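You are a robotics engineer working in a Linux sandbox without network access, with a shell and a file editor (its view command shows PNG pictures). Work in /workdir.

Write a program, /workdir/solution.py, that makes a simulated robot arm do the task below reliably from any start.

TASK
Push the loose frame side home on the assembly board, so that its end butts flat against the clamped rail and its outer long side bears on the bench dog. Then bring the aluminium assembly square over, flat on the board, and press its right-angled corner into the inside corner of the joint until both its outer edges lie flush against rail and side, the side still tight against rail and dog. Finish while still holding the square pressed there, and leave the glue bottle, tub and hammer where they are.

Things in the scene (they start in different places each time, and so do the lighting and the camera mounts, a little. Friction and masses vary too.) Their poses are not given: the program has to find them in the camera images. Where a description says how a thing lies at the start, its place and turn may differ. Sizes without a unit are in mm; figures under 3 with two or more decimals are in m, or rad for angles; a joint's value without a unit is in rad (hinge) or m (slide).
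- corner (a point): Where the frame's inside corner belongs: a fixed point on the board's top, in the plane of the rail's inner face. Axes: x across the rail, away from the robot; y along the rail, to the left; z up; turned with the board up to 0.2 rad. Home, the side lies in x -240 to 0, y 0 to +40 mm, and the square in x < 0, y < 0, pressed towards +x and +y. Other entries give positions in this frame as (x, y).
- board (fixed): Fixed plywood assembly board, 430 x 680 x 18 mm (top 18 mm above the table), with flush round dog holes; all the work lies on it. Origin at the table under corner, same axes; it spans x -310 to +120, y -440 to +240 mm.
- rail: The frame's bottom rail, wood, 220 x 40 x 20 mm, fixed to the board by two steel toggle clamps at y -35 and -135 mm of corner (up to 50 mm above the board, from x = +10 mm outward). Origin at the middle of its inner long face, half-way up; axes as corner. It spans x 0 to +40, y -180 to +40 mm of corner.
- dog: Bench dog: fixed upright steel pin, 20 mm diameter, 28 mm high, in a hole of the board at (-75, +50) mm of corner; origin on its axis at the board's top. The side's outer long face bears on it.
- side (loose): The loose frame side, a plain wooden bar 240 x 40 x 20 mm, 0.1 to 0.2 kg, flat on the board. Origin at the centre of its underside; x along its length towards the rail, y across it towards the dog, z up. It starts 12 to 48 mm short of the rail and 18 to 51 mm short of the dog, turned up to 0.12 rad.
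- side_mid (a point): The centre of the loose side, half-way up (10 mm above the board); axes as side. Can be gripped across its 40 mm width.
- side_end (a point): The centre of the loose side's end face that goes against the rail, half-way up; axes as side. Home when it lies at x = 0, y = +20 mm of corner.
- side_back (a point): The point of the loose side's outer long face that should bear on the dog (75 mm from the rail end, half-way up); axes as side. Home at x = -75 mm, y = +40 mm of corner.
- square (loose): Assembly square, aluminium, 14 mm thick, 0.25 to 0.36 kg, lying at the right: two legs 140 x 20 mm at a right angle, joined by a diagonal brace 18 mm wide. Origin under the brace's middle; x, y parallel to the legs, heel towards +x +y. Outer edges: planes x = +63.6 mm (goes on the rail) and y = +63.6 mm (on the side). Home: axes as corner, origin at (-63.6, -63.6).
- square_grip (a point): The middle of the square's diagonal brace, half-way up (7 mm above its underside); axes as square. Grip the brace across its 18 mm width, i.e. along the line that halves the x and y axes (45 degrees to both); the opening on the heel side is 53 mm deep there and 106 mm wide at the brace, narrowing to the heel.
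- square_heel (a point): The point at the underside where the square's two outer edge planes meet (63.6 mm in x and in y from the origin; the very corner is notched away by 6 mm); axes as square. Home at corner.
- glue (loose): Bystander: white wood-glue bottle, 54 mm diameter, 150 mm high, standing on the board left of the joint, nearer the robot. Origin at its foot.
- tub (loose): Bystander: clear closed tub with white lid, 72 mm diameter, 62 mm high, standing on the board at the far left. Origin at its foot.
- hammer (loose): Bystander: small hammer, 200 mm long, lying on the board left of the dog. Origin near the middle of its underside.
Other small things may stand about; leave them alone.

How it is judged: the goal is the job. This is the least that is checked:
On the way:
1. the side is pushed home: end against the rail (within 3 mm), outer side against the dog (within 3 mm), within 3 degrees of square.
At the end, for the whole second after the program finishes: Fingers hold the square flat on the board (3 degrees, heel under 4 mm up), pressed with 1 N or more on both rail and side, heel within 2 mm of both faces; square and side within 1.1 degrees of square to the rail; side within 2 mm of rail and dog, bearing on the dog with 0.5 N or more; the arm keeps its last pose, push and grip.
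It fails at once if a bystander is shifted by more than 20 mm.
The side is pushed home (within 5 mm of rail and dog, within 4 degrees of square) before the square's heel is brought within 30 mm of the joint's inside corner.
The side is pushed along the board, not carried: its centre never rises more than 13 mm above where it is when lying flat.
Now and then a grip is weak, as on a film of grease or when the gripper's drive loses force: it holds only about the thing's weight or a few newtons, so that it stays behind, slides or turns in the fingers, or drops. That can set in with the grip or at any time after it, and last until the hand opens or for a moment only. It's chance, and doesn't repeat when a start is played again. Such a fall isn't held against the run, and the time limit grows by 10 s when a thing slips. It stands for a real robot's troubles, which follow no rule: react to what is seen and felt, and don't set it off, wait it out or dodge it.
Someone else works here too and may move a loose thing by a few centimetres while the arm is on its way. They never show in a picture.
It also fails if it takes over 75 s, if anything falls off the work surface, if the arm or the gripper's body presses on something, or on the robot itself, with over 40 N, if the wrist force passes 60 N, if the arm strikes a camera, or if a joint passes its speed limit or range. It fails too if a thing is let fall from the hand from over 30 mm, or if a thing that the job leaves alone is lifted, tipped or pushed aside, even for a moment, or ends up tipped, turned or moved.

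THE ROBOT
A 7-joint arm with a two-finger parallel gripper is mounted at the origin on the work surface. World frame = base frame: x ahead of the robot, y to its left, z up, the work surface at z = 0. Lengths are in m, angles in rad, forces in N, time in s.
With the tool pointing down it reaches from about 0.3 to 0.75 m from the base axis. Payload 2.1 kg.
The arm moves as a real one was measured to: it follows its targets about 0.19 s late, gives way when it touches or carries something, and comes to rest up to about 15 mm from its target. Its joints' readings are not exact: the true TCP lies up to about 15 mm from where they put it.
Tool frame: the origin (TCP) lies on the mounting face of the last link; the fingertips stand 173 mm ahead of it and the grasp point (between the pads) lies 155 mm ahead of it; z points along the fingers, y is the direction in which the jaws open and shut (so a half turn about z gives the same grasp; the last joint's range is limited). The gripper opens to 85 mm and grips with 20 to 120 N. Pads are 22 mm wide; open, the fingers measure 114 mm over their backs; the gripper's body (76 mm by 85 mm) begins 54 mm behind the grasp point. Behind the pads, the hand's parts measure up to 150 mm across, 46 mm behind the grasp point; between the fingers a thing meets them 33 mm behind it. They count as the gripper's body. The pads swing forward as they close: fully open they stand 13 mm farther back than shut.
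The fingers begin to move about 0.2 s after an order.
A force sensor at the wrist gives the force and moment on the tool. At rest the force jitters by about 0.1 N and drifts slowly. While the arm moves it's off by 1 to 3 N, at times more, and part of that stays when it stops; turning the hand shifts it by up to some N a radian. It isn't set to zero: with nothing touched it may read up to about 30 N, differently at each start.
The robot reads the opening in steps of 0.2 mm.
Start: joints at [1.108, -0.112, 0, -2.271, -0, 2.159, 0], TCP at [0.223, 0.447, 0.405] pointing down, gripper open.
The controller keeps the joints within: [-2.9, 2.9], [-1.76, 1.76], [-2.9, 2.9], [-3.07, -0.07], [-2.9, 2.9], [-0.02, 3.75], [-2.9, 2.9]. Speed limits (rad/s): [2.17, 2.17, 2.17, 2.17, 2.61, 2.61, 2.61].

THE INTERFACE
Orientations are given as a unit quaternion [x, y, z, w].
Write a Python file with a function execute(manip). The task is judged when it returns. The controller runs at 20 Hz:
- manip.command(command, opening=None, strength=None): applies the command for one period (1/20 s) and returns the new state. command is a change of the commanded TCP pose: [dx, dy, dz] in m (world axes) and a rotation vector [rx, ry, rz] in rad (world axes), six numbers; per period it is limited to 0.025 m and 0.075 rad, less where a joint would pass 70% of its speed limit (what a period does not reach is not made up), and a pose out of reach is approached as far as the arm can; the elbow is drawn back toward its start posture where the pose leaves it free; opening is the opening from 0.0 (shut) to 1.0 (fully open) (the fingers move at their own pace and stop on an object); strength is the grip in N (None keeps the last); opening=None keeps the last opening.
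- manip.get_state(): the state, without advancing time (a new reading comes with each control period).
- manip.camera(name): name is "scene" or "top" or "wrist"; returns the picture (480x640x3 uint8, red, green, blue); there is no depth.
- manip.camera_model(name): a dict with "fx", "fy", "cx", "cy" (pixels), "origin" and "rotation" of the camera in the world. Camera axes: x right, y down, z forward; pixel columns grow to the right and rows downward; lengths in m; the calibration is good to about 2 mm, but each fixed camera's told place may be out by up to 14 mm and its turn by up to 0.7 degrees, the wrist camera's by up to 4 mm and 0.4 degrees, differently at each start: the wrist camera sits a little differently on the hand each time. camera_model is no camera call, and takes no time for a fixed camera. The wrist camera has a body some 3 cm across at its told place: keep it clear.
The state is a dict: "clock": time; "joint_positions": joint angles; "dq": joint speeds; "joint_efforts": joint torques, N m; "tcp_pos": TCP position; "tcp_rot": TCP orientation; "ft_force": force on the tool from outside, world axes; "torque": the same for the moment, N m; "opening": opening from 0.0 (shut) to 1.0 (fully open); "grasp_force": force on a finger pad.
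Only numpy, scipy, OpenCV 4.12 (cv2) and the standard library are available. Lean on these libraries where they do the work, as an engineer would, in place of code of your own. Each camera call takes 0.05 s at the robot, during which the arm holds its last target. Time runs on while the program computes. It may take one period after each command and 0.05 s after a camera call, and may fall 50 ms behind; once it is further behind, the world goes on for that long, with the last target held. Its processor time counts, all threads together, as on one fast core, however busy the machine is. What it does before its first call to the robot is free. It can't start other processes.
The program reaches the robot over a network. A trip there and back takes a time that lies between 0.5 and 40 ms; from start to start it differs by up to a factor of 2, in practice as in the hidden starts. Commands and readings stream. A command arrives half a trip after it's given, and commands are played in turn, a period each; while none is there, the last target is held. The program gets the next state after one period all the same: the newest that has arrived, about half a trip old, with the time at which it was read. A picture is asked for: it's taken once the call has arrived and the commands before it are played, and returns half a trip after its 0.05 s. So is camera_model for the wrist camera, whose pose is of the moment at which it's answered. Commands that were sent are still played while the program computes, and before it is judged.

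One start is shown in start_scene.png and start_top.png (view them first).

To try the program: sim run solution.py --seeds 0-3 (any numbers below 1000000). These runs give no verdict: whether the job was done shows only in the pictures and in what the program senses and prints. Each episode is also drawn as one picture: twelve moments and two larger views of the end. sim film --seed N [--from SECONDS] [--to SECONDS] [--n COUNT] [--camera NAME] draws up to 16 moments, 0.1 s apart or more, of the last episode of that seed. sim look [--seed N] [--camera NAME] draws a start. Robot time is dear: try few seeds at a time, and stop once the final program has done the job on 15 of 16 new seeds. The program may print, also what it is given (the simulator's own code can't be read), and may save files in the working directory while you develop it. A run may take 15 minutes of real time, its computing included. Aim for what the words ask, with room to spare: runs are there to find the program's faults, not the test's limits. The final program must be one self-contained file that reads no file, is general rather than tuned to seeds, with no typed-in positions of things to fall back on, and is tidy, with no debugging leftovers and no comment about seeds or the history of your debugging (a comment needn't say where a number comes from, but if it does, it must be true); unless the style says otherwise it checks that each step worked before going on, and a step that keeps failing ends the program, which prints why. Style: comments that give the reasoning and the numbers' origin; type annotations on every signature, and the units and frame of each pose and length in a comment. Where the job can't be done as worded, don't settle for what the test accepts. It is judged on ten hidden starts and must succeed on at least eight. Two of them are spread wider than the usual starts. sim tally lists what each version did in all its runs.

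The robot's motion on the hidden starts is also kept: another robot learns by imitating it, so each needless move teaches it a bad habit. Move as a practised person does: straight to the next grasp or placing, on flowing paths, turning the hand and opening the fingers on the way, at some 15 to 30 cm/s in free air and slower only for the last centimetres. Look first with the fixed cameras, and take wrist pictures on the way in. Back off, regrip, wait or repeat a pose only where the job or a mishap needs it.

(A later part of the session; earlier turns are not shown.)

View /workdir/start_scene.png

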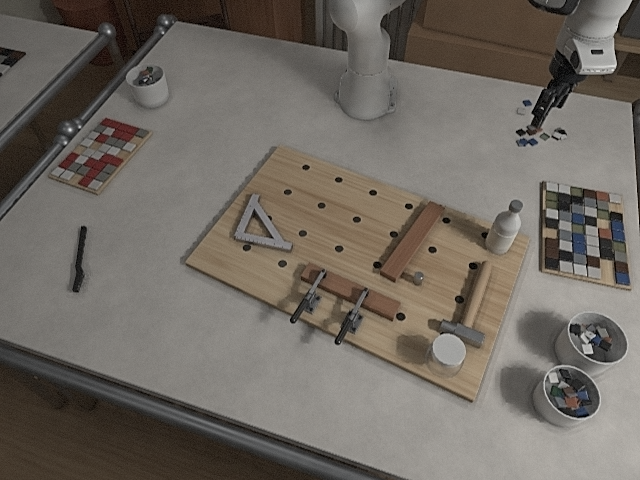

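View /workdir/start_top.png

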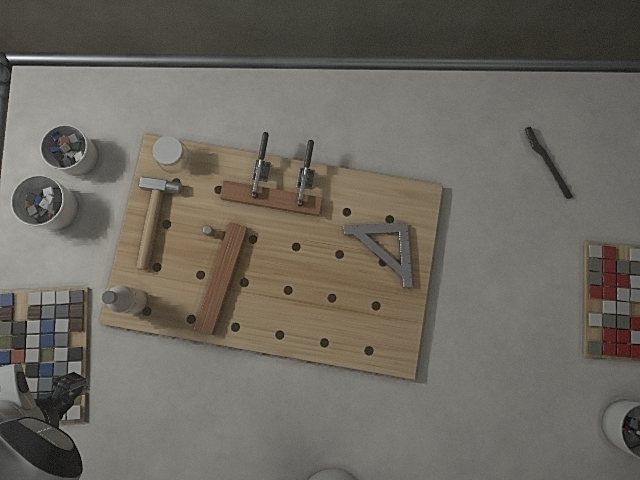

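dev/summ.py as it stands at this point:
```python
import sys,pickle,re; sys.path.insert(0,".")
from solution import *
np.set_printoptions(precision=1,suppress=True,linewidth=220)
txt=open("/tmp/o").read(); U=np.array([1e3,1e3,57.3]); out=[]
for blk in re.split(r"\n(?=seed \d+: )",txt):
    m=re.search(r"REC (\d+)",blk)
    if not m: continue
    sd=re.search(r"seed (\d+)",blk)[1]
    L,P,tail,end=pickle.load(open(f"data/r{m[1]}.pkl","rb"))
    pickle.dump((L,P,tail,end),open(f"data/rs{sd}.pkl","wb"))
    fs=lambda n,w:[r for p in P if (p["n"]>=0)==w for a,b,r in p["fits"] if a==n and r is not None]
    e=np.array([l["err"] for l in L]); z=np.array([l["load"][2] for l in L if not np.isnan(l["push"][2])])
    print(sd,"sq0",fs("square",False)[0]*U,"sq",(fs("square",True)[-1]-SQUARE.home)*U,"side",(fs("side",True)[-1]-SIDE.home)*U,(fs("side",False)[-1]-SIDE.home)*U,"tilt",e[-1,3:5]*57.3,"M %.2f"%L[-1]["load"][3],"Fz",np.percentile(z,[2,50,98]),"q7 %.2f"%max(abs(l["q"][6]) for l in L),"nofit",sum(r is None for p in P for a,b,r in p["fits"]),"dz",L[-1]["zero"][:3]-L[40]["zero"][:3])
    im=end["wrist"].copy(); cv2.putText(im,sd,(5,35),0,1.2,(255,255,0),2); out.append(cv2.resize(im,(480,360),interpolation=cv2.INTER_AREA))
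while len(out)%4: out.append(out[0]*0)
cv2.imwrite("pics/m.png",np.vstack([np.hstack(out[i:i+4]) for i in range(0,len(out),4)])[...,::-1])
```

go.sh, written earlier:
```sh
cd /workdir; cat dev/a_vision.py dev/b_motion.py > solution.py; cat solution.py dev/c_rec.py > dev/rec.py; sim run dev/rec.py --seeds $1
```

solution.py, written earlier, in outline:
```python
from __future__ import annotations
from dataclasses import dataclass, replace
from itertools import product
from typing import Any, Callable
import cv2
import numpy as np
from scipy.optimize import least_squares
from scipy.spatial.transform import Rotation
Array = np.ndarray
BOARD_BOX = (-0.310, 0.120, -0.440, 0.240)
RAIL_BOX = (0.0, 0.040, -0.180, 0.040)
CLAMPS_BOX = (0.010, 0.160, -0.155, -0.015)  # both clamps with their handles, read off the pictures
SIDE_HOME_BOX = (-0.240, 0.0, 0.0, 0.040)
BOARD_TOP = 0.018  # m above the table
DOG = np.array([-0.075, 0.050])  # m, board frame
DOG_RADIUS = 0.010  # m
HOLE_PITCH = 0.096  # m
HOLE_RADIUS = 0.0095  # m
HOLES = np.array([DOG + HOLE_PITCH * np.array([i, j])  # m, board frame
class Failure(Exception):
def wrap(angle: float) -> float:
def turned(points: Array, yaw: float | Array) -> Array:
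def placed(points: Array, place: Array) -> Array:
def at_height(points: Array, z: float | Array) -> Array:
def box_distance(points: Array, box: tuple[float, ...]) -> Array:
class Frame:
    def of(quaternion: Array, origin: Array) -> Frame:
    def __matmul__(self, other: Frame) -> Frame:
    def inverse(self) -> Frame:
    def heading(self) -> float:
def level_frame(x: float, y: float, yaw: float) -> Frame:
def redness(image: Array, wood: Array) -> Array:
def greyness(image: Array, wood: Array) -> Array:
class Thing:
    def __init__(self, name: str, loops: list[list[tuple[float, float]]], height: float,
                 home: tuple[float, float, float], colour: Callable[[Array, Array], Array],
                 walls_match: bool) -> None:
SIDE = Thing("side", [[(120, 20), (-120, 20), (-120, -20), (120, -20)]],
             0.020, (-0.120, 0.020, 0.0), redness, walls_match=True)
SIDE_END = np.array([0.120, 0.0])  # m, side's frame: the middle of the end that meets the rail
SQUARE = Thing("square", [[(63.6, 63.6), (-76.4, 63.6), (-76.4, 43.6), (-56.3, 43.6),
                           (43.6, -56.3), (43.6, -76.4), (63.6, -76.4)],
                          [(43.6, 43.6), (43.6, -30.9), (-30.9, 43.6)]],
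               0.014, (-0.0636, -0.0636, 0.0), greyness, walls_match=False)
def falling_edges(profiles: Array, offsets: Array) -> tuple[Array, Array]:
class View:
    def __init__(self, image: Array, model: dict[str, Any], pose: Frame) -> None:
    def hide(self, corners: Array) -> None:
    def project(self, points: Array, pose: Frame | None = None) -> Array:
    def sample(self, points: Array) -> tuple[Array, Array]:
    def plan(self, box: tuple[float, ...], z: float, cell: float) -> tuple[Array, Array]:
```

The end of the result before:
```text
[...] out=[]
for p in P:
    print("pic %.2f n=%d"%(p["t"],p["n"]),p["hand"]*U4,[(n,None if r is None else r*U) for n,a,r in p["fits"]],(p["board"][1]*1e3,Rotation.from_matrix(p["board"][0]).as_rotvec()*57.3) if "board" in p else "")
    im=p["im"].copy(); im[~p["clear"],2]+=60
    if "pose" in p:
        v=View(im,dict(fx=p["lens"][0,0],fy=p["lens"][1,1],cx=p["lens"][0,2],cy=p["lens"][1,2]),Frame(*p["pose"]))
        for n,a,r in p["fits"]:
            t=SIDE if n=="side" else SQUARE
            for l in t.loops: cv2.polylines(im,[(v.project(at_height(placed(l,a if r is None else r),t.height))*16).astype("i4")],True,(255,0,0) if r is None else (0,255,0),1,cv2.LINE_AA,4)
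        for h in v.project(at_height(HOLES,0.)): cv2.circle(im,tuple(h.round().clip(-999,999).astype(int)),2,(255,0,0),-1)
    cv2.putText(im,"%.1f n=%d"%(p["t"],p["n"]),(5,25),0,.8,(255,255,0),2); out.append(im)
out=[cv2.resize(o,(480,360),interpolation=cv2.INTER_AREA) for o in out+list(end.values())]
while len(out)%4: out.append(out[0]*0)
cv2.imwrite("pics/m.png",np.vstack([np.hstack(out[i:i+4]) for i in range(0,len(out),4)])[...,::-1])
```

```bash
cd /workdir; sed -i 's/^STOP=.*/STOP=28/' dev/c_rec.py; bash dev/go.sh 2011,2015 | tee /tmp/o; python3 dev/summ.py; python3 dev/show.py s2011
```

```text
seed 2011: ran (19.83 s, 0.07 s of it while the program computed)
  peaks (forces smoothed over 0.04 s; joint_speed as a share of its limit): {'wrist_N': 12.63, 'joint_speed': 0.24}
  printed:
    Done: the square is held with 6.5 N towards the rail, 7.6 N towards the side, 3.3 N down.
    reach(si)@0.3 close(si)@4.8 slide(si)@5.4 press_home(si)@6.5 reach(sq)@8.4 close(sq)@12.1 slide(sq)@12.8 press_home(sq)@14.9
    REC 36294 F after 1s [-0.1 -0.5 -0.2] gf 64.96153950691223
seed 2015: ran (30.53 s, 0.06 s of it while the program computed)
  peaks (forces smoothed over 0.04 s; joint_speed as a share of its limit): {'wrist_N': 15.6, 'joint_speed': 0.54}
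  printed:
    The side has been moved from home.
    Stopped: dev stop.
    reach(si)@0.3 close(si)@5.0 slide(si)@5.6 press_home(si)@7.1 reach(sq)@9.0 close(sq)@12.4 slide(sq)@13.1 press_home(sq)@15.4 slide(sq)@18.1 reach(si)@20.3 close(si)@23.7 press_home(si)@24.3 reach(sq)@25.7
    REC 38679 F after 1s [0.3 0.2 0.3] gf 0.0
seed 2011 drawn, picture: /workdir/pics/film_84_2011.png
seed 2015 drawn, picture: /workdir/pics/film_84_2015.png
2 run
2011 sq0 [ -98.3 -306.7   -2.5] sq [0.5 1.5 0.3] side [ 0.8 -0.9 -0.8] [ 1.5 -0.8  2.6] tilt [ 0.4 -0.8] M -0.10 Fz [-5.4 -3.5  0.4] q7 0.93 nofit 0 dz [1.4 0.2 0.2]
2015 sq0 [-113.  -250.4   98.3] sq [ -66.5 -126.3   -0. ] side [ 1.1 -1.3 -0.1] [-3.7  1.   1.8] tilt [-0.1 -0.8] M -0.01 Fz [-6.9 -3.7 -0.4] q7 1.36 nofit 0 dz [-0.6 -0.5  0.4]
pic 0.11 n=-1 [0. 0. 0. 0.] [('side', array([-156.9,  -65.7,    5.9])), ('square', array([ -98.3, -306.7,   -2.5]))] 
pic 0.19 n=-1 [0. 0. 0. 0.] [] 
pic 2.54 n=8 [-233.9    3.1  203.5   17.3] [('side', array([-154.9,  -66.4,    5.7]))] (array([629.4,  62.6,  24.9]), array([-0.1, -0.9, -5.9]))
pic 3.03 n=5 [-193.5  -53.2  127.8    8.4] [('side', array([-156.3,  -65.8,    5.6]))] (array([627.5,  61.7,  23.4]), array([-0.2, -0.8, -6. ]))
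pic 3.52 n=3 [-182.   -72.8   59.6    4.9] [('side', array([-156.3,  -66.3,    5.7]))] (array([626.2,  63.3,  23.5]), array([-0.6, -0.5, -5.9]))
pic 4.00 n=2 [-184.5  -71.3   30.8    5.1] [('side', array([-156.1,  -66.9,    5.3]))] (array([625.9,  64.4,  23.7]), array([-0.6, -0.5, -5.7]))
pic 5.43 n=2 [-183.9  -69.5    6.5    5.1] [('side', array([-155. ,  -67.6,    5.3]))] (array([625.7,  65. ,  23.3]), array([-0.6, -0.5, -5.7]))
pic 6.47 n=0 [-164.5  -13.1    4.7    1.7] [('side', array([-136.4,  -13.1,    1.7]))] (array([625.7,  65. ,  23.3]), array([-0.6, -0.5, -5.7]))
pic 8.06 n=1 [-146.    20.2    1.2   -0.6] [('side', array([-119.2,   19.1,   -0.8]))] (array([626.6,  64.7,  23.7]), array([-0.6, -0.5, -5.7]))
pic 10.29 n=3 [-113.2 -221.   103.7  -34.4] [('square', array([ -97.9, -306.9,   -2.5]))] (array([623.8,  61.6,  20.5]), array([-0.6, -0.5, -5.7]))
pic 10.73 n=3 [-102.  -281.2   93.2  -44.2] [('square', array([ -98. , -307.1,   -2.7]))] (array([623.1,  58.7,  18.9]), array([-0.6, -0.5, -5.9]))
pic 11.17 n=1 [ -99.4 -306.5   50.7  -48.2] [('square', array([ -97.9, -306.5,   -2.4]))] (array([622.9,  59. ,  18.8]), array([-0.6, -0.5, -5.9]))
pic 12.75 n=1 [ -95.7 -306.6    4.   -47.8] [('square', array([ -96.6, -305.6,   -2.7]))] (array([622.9,  59.9,  18.4]), array([-0.6, -0.5, -5.9]))
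pic 12.84 n=-1 [0. 0. 0. 0.] [('side', array([-119.1,   17.2,    0.3]))] 
pic 14.88 n=1 [ -92.4 -110.1    5.9  -45.2] [('square', array([ -93.3, -109. ,   -0.3]))] (array([625.5,  60.2,  18.1]), array([-0.6, -0.5, -5.9]))
pic 17.21 n=1 [-62.5 -63.    6.7 -44.9] [('square', array([-63.1, -62.1,   0.3]))] (array([626.2,  60.9,  17.7]), array([-0.6, -0.5, -5.9]))
pic 17.29 n=-1 [0. 0. 0. 0.] [('side', array([-118.5,   19.2,    2.6]))]
```

```bash
cd /workdir; ls -t pics | grep -E "2011|2015"; grep -A14 "seed 2011" /tmp/f* | head -40; python3 dev/show.py s2011 >/dev/null; cp pics/m.png pics/m2011.png; python3 dev/show.py s2015
```

View /workdir/pics/m2011.png

```text
film_84_2015.png
film_84_2011.png
film_82_2015.png
film_78_2011.png
/tmp/f2:seed 2011: ran (34.07 s, 0.05 s of it while the program computed)
/tmp/f2-  peaks (forces smoothed over 0.04 s; joint_speed as a share of its limit): {'wrist_N': 13.4, 'joint_speed': 0.24}
/tmp/f2-  printed:
/tmp/f2-    16.6 s: the square is not seen where the hand should have it
/tmp/f2-    21.1 s: the square is not seen in the corner
/tmp/f2-    24.0 s: the square is not seen in the corner
/tmp/f2-    26.8 s: the square is not seen in the corner
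/tmp/f2-    29.6 s: the square is not seen in the corner
/tmp/f2-    32.3 s: the square is not seen in the corner
/tmp/f2-    Stopped: the square is not home after 6 tries.
/tmp/f2-seed 2008 drawn, picture: /workdir/pics/film_78_2008.png
/tmp/f2-seed 2009 drawn, picture: /workdir/pics/film_78_2009.png
/tmp/f2-seed 2010 drawn, picture: /workdir/pics/film_78_2010.png
/tmp/f2:seed 2011 drawn, picture: /workdir/pics/film_78_2011.png
/tmp/f2-4 run
/tmp/f2-seed 2012: ran (18.63 s, 0.05 s of it while the program computed)
/tmp/f2-  peaks (forces smoothed over 0.04 s; joint_speed as a share of its limit): {'wrist_N': 14.01, 'joint_speed': 0.27}
/tmp/f2-  printed:
/tmp/f2-    Done: the square is held with 6.5 N towards the rail, 7.9 N towards the side, 3.6 N down.
/tmp/f2-seed 2013: ran (20.61 s, 0.05 s of it while the program computed)
/tmp/f2-  peaks (forces smoothed over 0.04 s; joint_speed as a share of its limit): {'wrist_N': 15.62, 'joint_speed': 0.45}
/tmp/f2-  printed:
/tmp/f2-    Done: the square is held with 6.9 N towards the rail, 8.3 N towards the side, 3.4 N down.
/tmp/f2-seed 2014: ran (16.66 s, 0.05 s of it while the program computed)
/tmp/f2-  peaks (forces smoothed over 0.04 s; joint_speed as a share of its limit): {'wrist_N': 11.51, 'joint_speed': 0.28}
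/tmp/f2-  printed:
/tmp/f2-    Done: the square is held with 7.0 N towards the rail, 7.7 N towards the side, 4.2 N down.
/tmp/f2-seed 2015: ran (45.56 s, 0.05 s of it while the program computed)
pic 0.12 n=-1 [0. 0. 0. 0.] [('side', array([-177. , -123.9,    5.2])), ('square', array([-113. , -250.4,   98.3]))] 
pic 0.20 n=-1 [0. 0. 0. 0.] [] 
pic 2.70 n=6 [-240.3  -42.6  203.1   13.4] [('side', array([-176.3, -123.3,    5.1]))] (array([639.8, 144.3,  22.6]), array([-0.7, -0.6, 10.5]))
pic 3.19 n=4 [-215.2 -104.   127.2    7.4] [('side', array([-176.4, -123.1,    5. ]))] (array([638.3, 144.4,  22.9]), array([-0.7, -0.6, 10.5]))
pic 3.69 n=2 [-206.2 -129.2   59.8    4.8] [('side', array([-175.8, -123.2,    5. ]))] (array([638.1, 144.8,  21.4]), array([-0.7, -0.6, 10.5]))
pic 4.19 n=2 [-205.7 -128.2   31.3    4.9] [('side', array([-175.4, -123.2,    5. ]))] (array([638.1, 145.4,  21.3]), array([-0.7, -0.6, 10.6]))
pic 5.63 n=0 [-201.9 -125.7    6.4    4.9] [('side', array([-174.1, -123.7,    4.9]))] (array([638.1, 145.4,  21.3]), array([-0.7, -0.6, 10.6]))
pic 7.12 n=1 [-165.6  -15.3    6.5    1.1] [('side', array([-137.6,  -15.2,    1.1]))] (array([638.8, 146. ,  22.1]), array([-0.7, -0.6, 10.6]))
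pic 8.62 n=1 [-148.    20.8    7.1   -0.4] [('side', array([-120.1,   19.9,   -0.7]))] (array([639.5, 146.9,  22.2]), array([-0.7, -0.6, 10.6]))
pic 10.57 n=5 [-124.6 -169.7  100.8   37.7] [('square', array([-113. , -250.8,   98.6]))] (array([639.5, 146.9,  22.2]), array([-0.7, -0.6, 10.6]))
pic 11.02 n=4 [-114.3 -232.3   92.    51.4] [('square', array([-112.8, -250.9,   98.5]))] (array([639. , 140.2,  18.5]), array([-0.9, -0.6, 10.3]))
pic 11.46 n=1 [-113.3 -250.7   48.9   54.8] [('square', array([-113.5, -250.8,   98.8]))] (array([639.6, 140.7,  18.8]), array([-0.9, -0.6, 10.3]))
pic 13.05 n=1 [-112.2 -252.8    3.3   54.2] [('square', array([-111.9, -251.9,   98.9]))] (array([639.3, 142. ,  18.8]), array([-0.9, -0.6, 10.3]))
pic 13.14 n=-1 [0. 0. 0. 0.] [('side', array([-120.4,   18.6,    0.3]))] 
pic 14.54 n=1 [-112.3 -212.8    3.5    1.8] [('square', array([-111.4, -212.7,   46.4]))] (array([639.3, 142. ,  18.8]), array([-0.9, -0.6, 10.3]))
pic 15.44 n=1 [ -96.  -109.5    6.3  -42.1] [('square', array([ -95.1, -109.8,    2.6]))] (array([639.5, 143.2,  18.2]), array([-0.9, -0.6, 10.3]))
pic 18.13 n=1 [-63.1 -61.5   7.4 -44.5] [('square', array([-61.9, -62.3,   0.4]))] (array([638.8, 144.7,  17.8]), array([-0.9, -0.6, 10.3]))
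pic 18.23 n=-1 [0. 0. 0. 0.] [('side', array([-123.7,   21. ,    1.8]))] 
pic 19.67 n=0 [-118.3 -167.4    5.6  -44.9] [('square', array([-117.4, -167.7,   -0.1]))] (array([638.8, 144.7,  17.8]), array([-0.9, -0.6, 10.3]))
pic 21.62 n=3 [-143.   -58.2   91.9  -17. ] [('side', array([-120.5,   20. ,    0.4]))] (array([638.8, 144.7,  17.8]), array([-0.9, -0.6, 10.3]))
pic 22.07 n=4 [-154.6    2.9   87.2   -2.4] [('side', array([-120.5,   19. ,   -0.1]))] (array([640.4, 144.9,  22.6]), array([-0.9, -0.6, 10.4]))
pic 22.51 n=2 [-154.4   19.5   44.2    0.9] [('side', array([-119.5,   18.9,    0.1]))] (array([638.8, 146.2,  25.6]), array([-0.9, -0.6, 10.4]))
pic 24.30 n=1 [-147.4   17.9    7.8    0.3] [('side', array([-118.9,   17.6,    0.4]))] (array([638. , 147.1,  24.9]), array([-0.9, -0.6, 10.4]))
pic 25.34 n=1 [-147.4   19.3    7.9   -0.1] [('side', array([-118.9,   18.7,   -0.1]))] (array([638.2, 147.3,  24.9]), array([-0.9, -0.6, 10.4]))
pic 26.94 n=3 [-138.7  -94.8  101.7  -24.6] [('square', array([-130.6, -189.8,    0.1]))] (array([638.2, 147.3,  24.9]), array([-0.9, -0.6, 10.4]))
pic 27.39 n=4 [-132.6 -162.6   97.2  -40.9] [('square', array([-130.5, -190.1,    0. ]))] (array([637.9, 144. ,  19.5]), array([-1. , -0.5, 10.6]))
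pic 27.83 n=1 [-130.9 -189.4   56.6  -45.6] [('square', array([-130.1, -189.9,   -0. ]))] (array([637.4, 143.9,  19.6]), array([-1. , -0.5, 10.6]))
```

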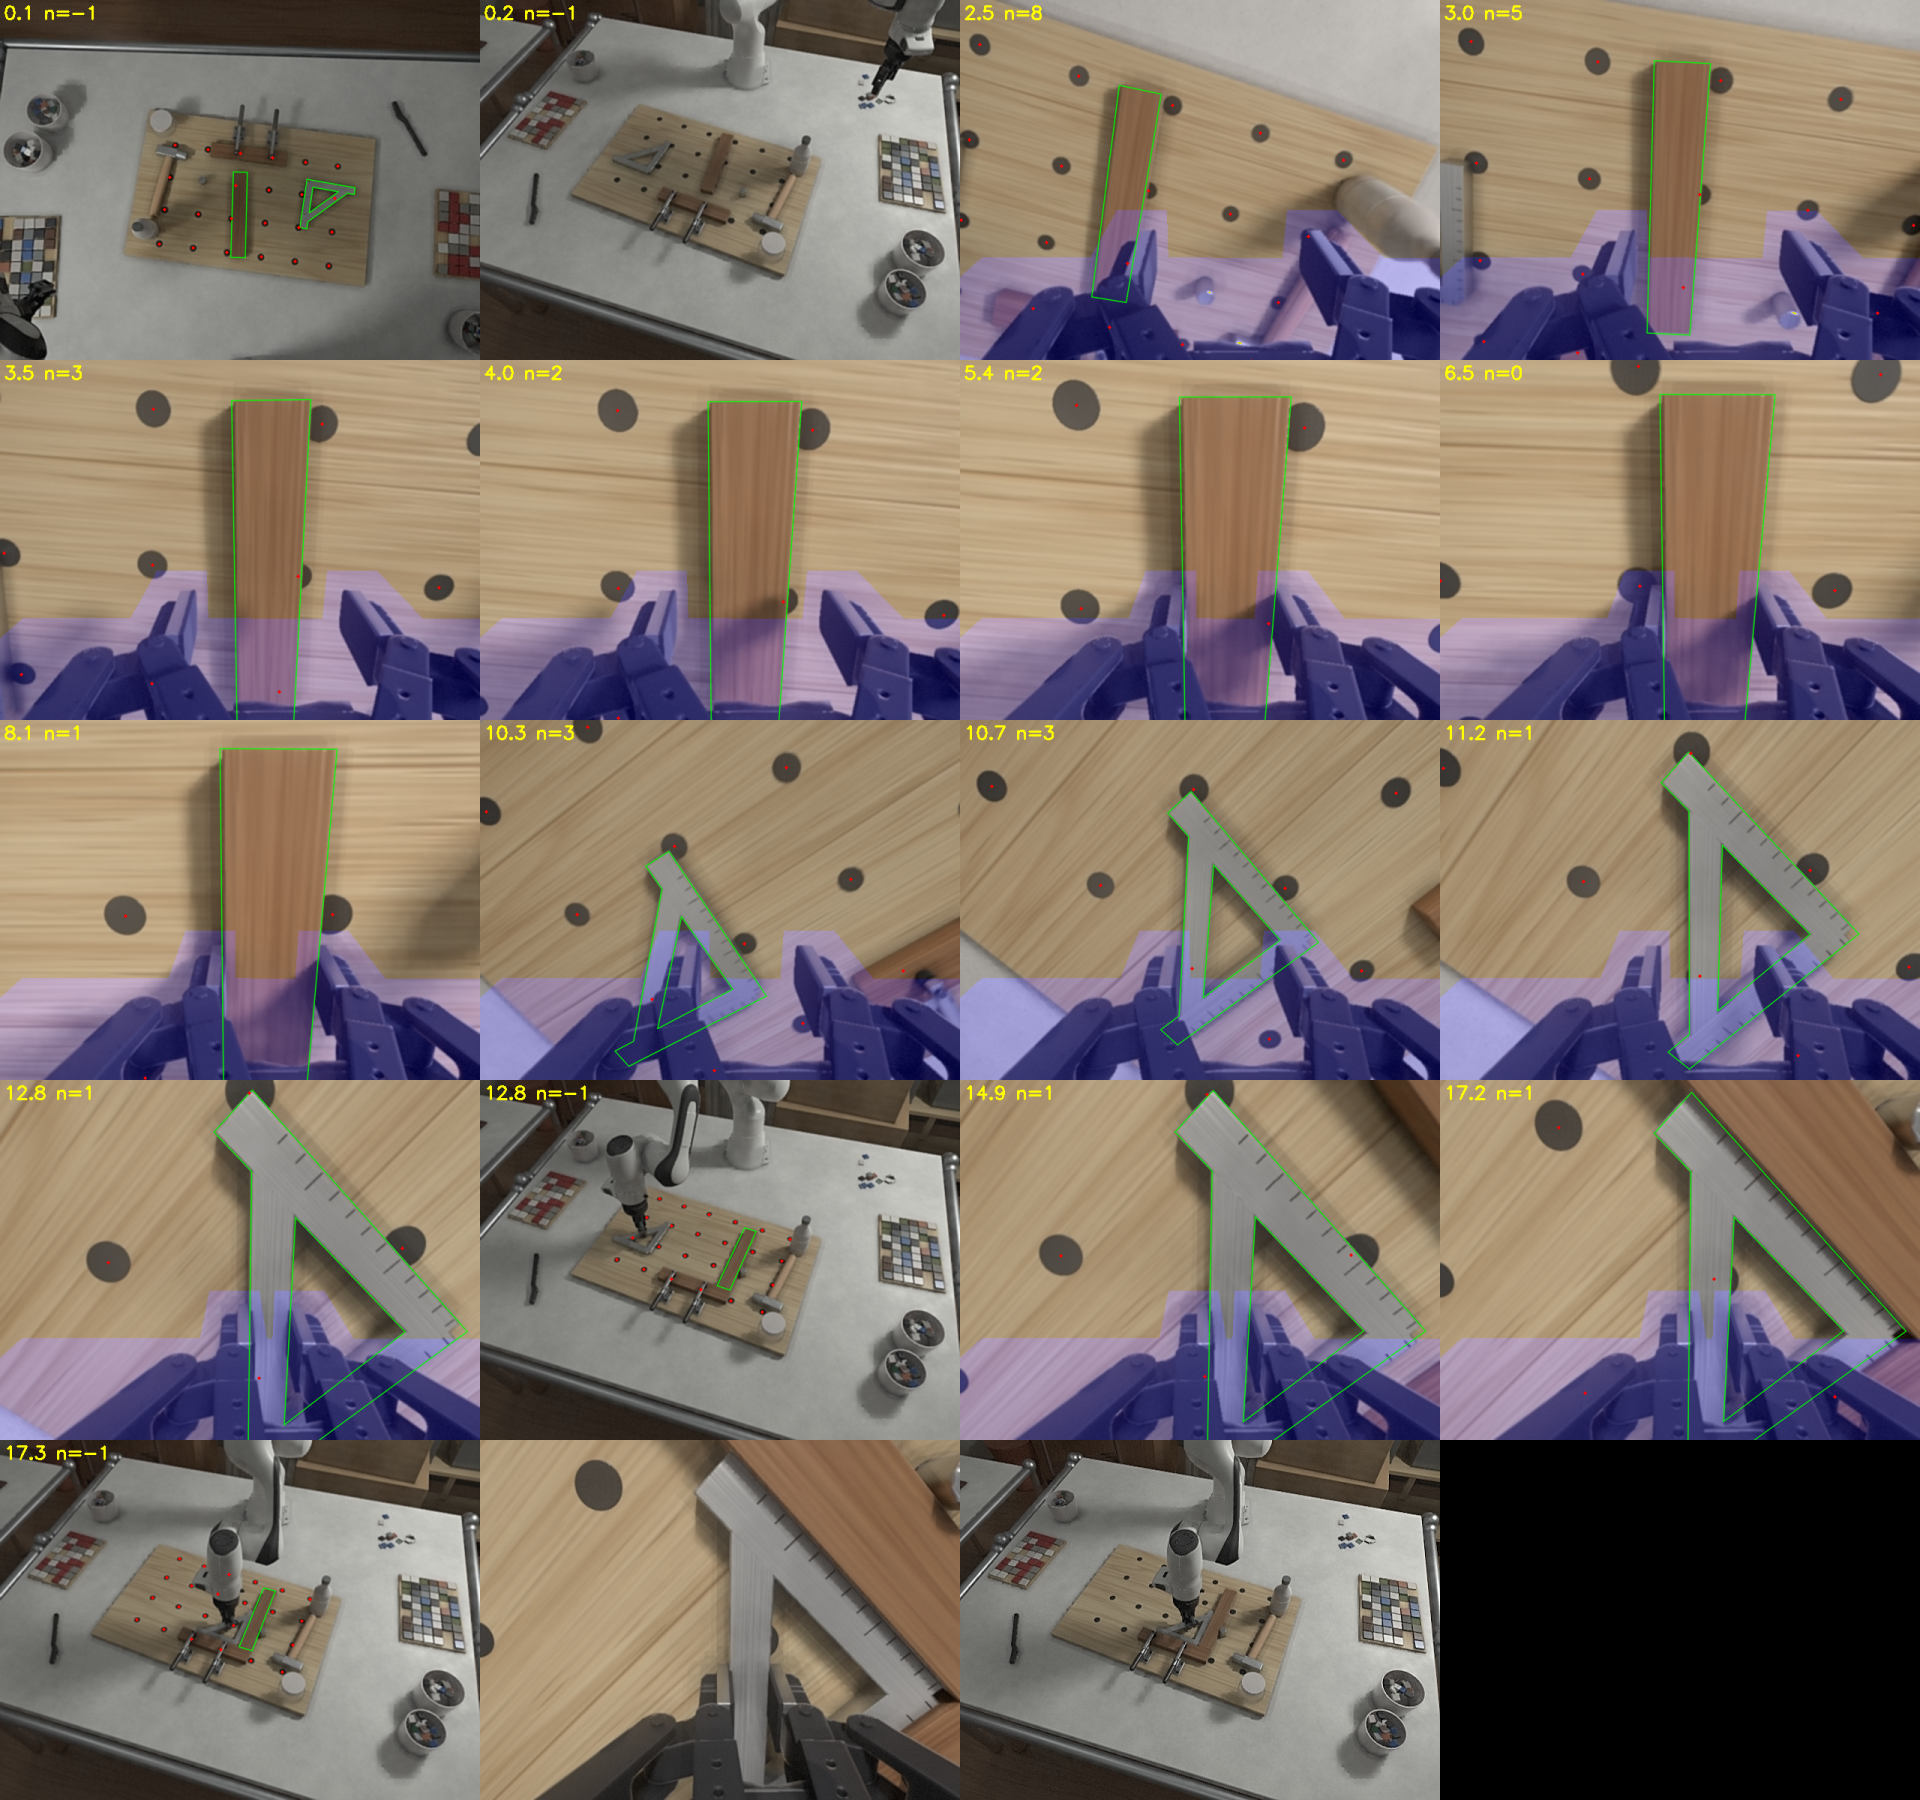

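View /workdir/pics/film_78_2011.png

View /workdir/pics/m.png

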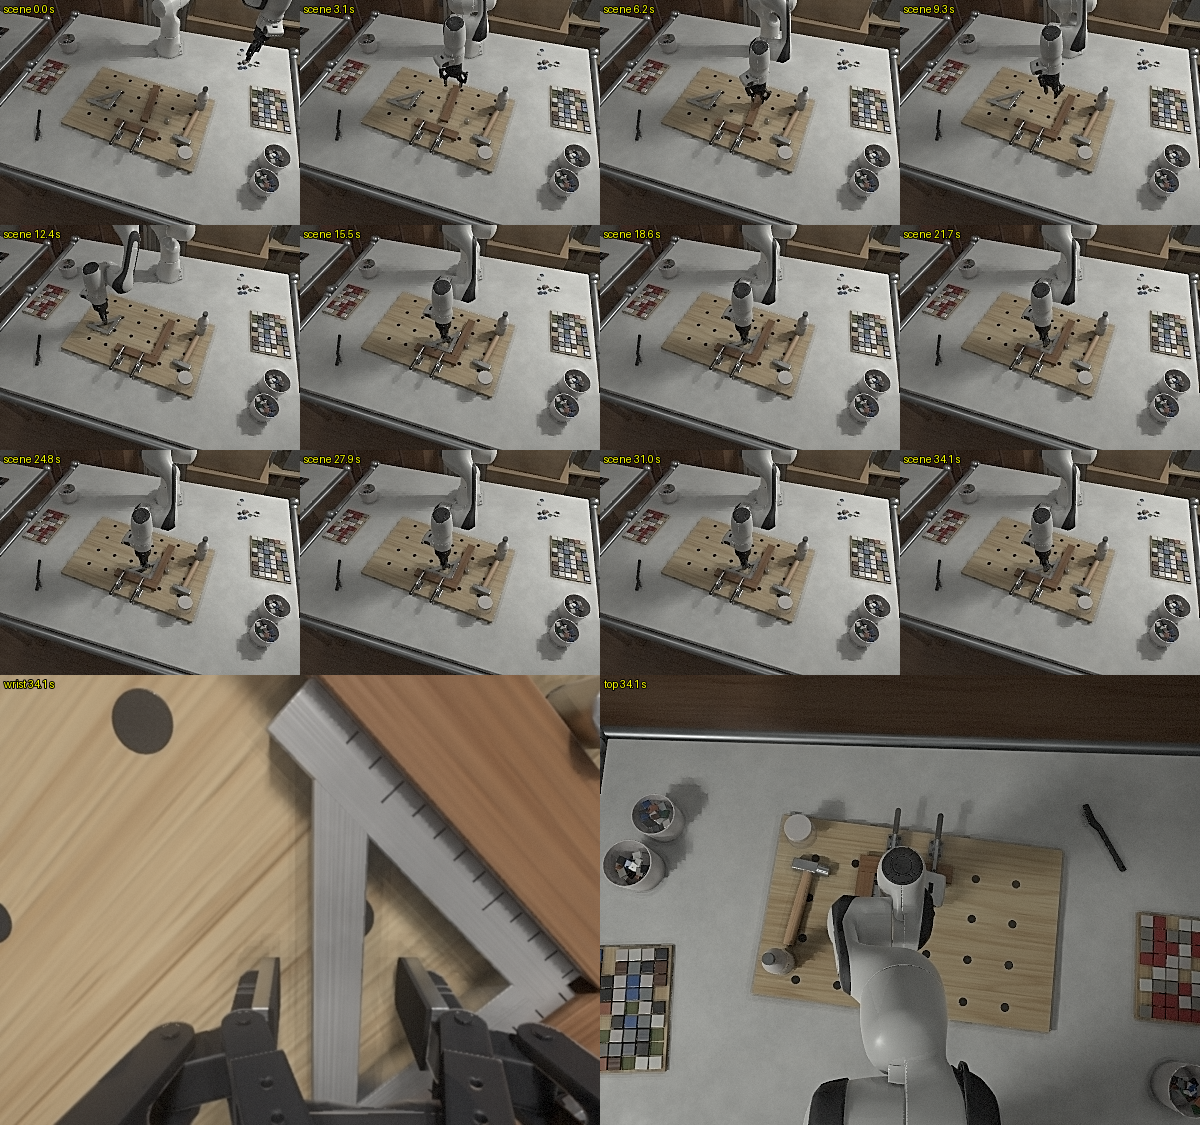

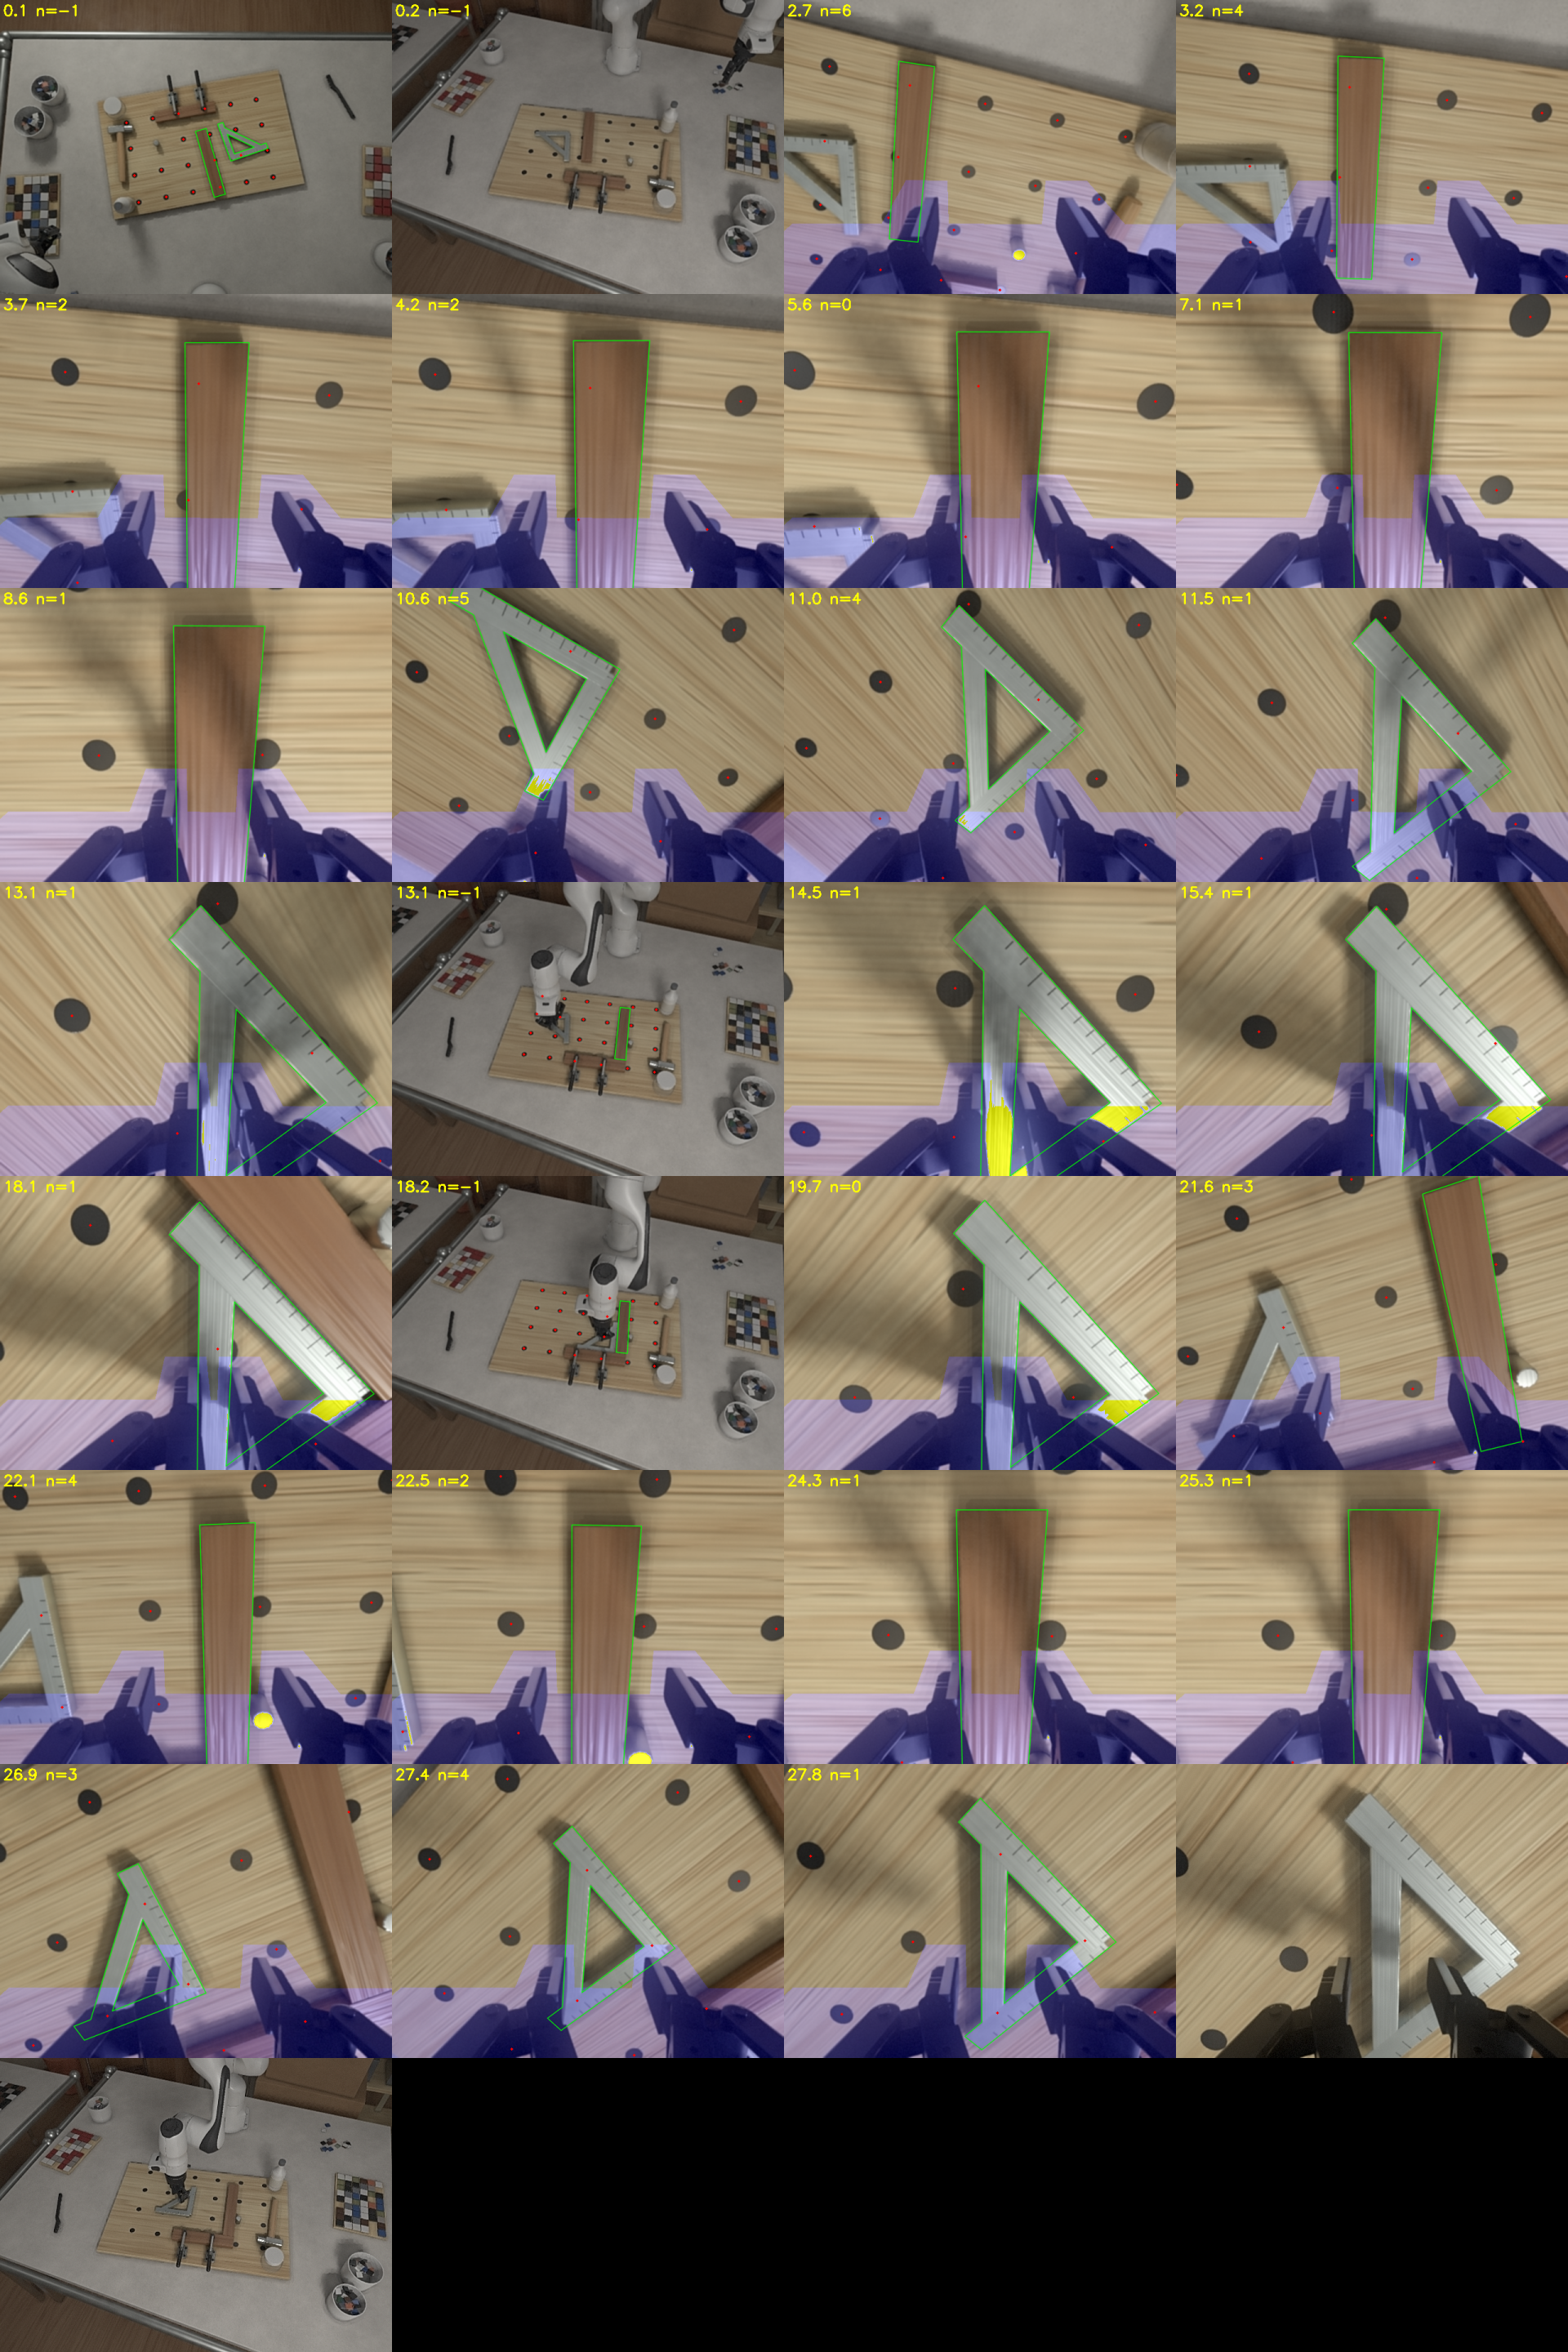

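```bash
cd /workdir; grep -A9 "seed 2015: ran" /tmp/f*; cat > dev/refit.py <<'E'
import sys,pickle,glob; sys.path.insert(0,".")
from solution import *
np.set_printoptions(precision=1,suppress=True,linewidth=220)
U=np.array([1e3,1e3,57.3])
def view(p):
    v=View(p["im"],dict(fx=p["lens"][0,0],fy=p["lens"][1,1],cx=p["lens"][0,2],cy=p["lens"][1,2]),Frame(*p["pose"]))
    v.image=p["im"].astype("f4"); v.clear=p["clear"].astype("f4"); return v
f=lambda r,t: "None" if r is None else str((r-t.home)*U)
if __name__=="__main__":
  rng=np.random.default_rng(0)
  for fn in sorted(glob.glob("data/rs*.pkl")):
    L,P,tail,end=pickle.load(open(fn,"rb")); out=[]
    for p in P[2:]:
        for n,a,r in p["fits"]:
            if n=="side" and p["n"]==-1 and sys.argv[1]=="side": out.append(f(r,SIDE)+">"+f(view(p).refine(SIDE,a),SIDE))
            if n=="square" and p["n"]>=0 and sys.argv[1]=="square" and square_is_within(a,.008,.1):
                v=view(p); rs=[v.refine(SQUARE,a+rng.uniform(-1,1,3)*[.005,.005,.03]) for _ in range(30)]
                ok=np.array([x for x in rs if x is not None]).reshape(-1,3)
                out.append(f(r,SQUARE)+">"+f(v.refine(SQUARE,a),SQUARE)+" none %d spread %s"%(30-len(ok),np.ptp(ok,axis=0)*U if len(ok) else ""))
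    print(fn[7:-4],*out,sep="   ")
E
python3 dev/refit.py side; python3 dev/refit.py square
```

View /workdir/pics/film_82_2015.png

```text
/tmp/f2:seed 2015: ran (45.56 s, 0.05 s of it while the program computed)
/tmp/f2-  peaks (forces smoothed over 0.04 s; joint_speed as a share of its limit): {'wrist_N': 60.29, 'joint_speed': 0.54}
/tmp/f2-  printed:
/tmp/f2-    The side has been moved from home.
/tmp/f2-    The side has been moved from home.
/tmp/f2-    The side has been moved from home.
/tmp/f2-    Stopped: the hand met a force of 48 N.
/tmp/f2-seed 2012 drawn, picture: /workdir/pics/film_82_2012.png
/tmp/f2-seed 2013 drawn, picture: /workdir/pics/film_82_2013.png
/tmp/f2-seed 2014 drawn, picture: /workdir/pics/film_82_2014.png
10   [ 1.1  0.1 -0.8]>[ 1.1  0.1 -0.7]   [ 1.5 -0.   0.6]>[1.4 0.6 1. ]
11   [ 1.1 -2.9 -1.8]>[ 1.1 -2.9 -1.8]   [ 0.9 -0.3  1. ]>[ 1.  -0.3  1. ]
110   [ 1.4 -4.5 -1.8]>[ 1.4 -4.4 -1.7]   [0.9 0.3 2.7]>[1.  0.3 2.7]
12   [ 1.  -1.  -0.5]>[ 0.5 -0.9 -0.5]   [-0.4 -0.9  0.4]>[-0.3 -0.9  0.4]
124   [ 2.6 -0.3  0.3]>[ 2.7 -0.3  0.3]   [ 2.7 -0.3  0.2]>[ 2.7 -0.4  0.2]   [ 2.5 -0.1  1.1]>[ 2.6 -0.1  1.1]
13   [ 1.8 -1.1  0.2]>[ 1.7 -1.1  0.1]   [1.7 2.7 0.2]>[1.5 2.7 0.1]
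14   [ 1.  -1.1 -1.8]>[ 1.  -0.  -0.7]   [1.3 0.6 0.8]>[1.6 0.8 0.9]
15   [ 1.1 -2.5  1. ]>[ 1.2 -2.6  1. ]   [ 1.1 -3.1  0.8]>[ 1.2 -3.2  0.7]   [ 1.5 -0.5  1.7]>[ 1.4 -0.5  1.8]
2   [ 0.8 -0.9 -0.3]>[ 0.7 -0.9 -0.3]   [1.3 0.  1.1]>[1.4 0.2 1.4]   [1.4 0.5 1.3]>[1.2 0.5 1.3]
2011   [ 0.9 -2.8  0.3]>[ 0.9 -2.9  0.3]   [ 1.5 -0.8  2.6]>[ 1.5 -0.8  2.6]
2015   [-0.4 -1.4  0.3]>[-0.6 -1.4  0.3]   [-3.7  1.   1.8]>[-3.   0.8  1.9]
4   [ 0.1 -1.3  0.1]>[-0.  -1.5  0.1]   [-0.1 -2.2  1.8]>[-6.7 -1.8  2.3]
5   [ 2.5 -1.1 -0.2]>[ 2.4 -0.9 -0.1]   [ 2.8 -0.9  0.1]>[ 2.9 -1.3 -0.2]   [2.6 0.2 2.1]>[2.6 0.3 2.2]
6   [ 1.  -2.4 -1. ]>[ 0.9 -2.4 -1.1]   [0.8 0.5 1.7]>[0.9 0.8 1.5]
7   [ 0.6 -2.4 -1.8]>[ 0.7 -2.9 -1.6]   [1.  0.1 2.3]>[ 0.9 -0.2  2.3]   [ 0.9 -3.3 -0.9]>[ 0.9 -3.6 -0.8]   [1.  1.2 1.9]>[1.  1.2 1.9]
8   [ 0.2 -1.4 -1.2]>[ 0.4 -0.7 -0.7]   [ 0.1 -1.6 -1.2]>[ 0.1 -0.8 -0.6]   [ 0.7 -0.6  0.7]>[ 0.7 -0.5  0.7]
9   [ 2.1 -2.4 -0.7]>[ 2.1 -2.  -0.5]   [ 2.2 -0.6  0.3]>[ 2.  -0.7  0.4]
10   [-0.   1.3  0.8]>[-0.   1.3  0.8] none 0 spread [0. 0. 0.]
11   [ 0.5  0.6 -0.2]>[ 0.5  0.6 -0.2] none 0 spread [0. 0. 0.]
110   [-0.1  1.2  0.5]>[-0.1  1.2  0.5] none 0 spread [0. 0. 0.]
12   [1.7 1.7 0.1]>[1.7 1.7 0.1] none 0 spread [0. 0. 0.]
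124   [ 1.  -1.1 -0.4]>[ 1.  -1.1 -0.4] none 0 spread [0. 0. 0.]
13   [-0.   1.3  0.4]>[-0.   1.3  0.4] none 0 spread [0. 0. 0.]
14   [ 0.8  0.2 -0.3]>[ 0.9  0.2 -0.3] none 0 spread [0. 0. 0.]
15   [0.8 0.4 0. ]>[0.8 0.4 0. ] none 0 spread [0.1 0.  0. ]
2   [-0.2 -1.2 -0.7]>[-0.2 -1.2 -0.7] none 0 spread [0. 0. 0.]   [-0.  -1.4 -0.5]>[-0.  -1.4 -0.5] none 0 spread [0.1 0.  0.1]   [ 0.4 -0.4 -0.1]>[ 0.4 -0.4 -0.1] none 0 spread [0.1 0.1 0.1]
2011   [0.5 1.5 0.3]>None none 3 spread [3.9 3.8 1.7]
2015   [1.7 1.3 0.4]>[1.7 1.3 0.4] none 0 spread [0. 0. 0.]
4   [0.7 1.4 0.2]>[0.7 1.3 0.2] none 0 spread [0. 0. 0.]
5   [-0.1  0.2  0.4]>[-0.1  0.2  0.4] none 0 spread [0.1 0.  0.1]
6   [0.9 0.3 0. ]>[0.9 0.3 0. ] none 0 spread [0. 0. 0.]
7   [ 1.   1.5 -0. ]>[ 1.   1.5 -0. ] none 0 spread [0. 0. 0.]   [0.7 1.1 0.1]>[0.7 1.1 0. ] none 0 spread [0. 0. 0.]
8   [ 0.2  0.5 -0. ]>[ 0.2  0.5 -0. ] none 0 spread [0. 0. 0.]
9   [ 0.6  0.9 -0.2]>[ 0.6  0.9 -0.1] none 0 spread [0.1 0.  0.1]
```

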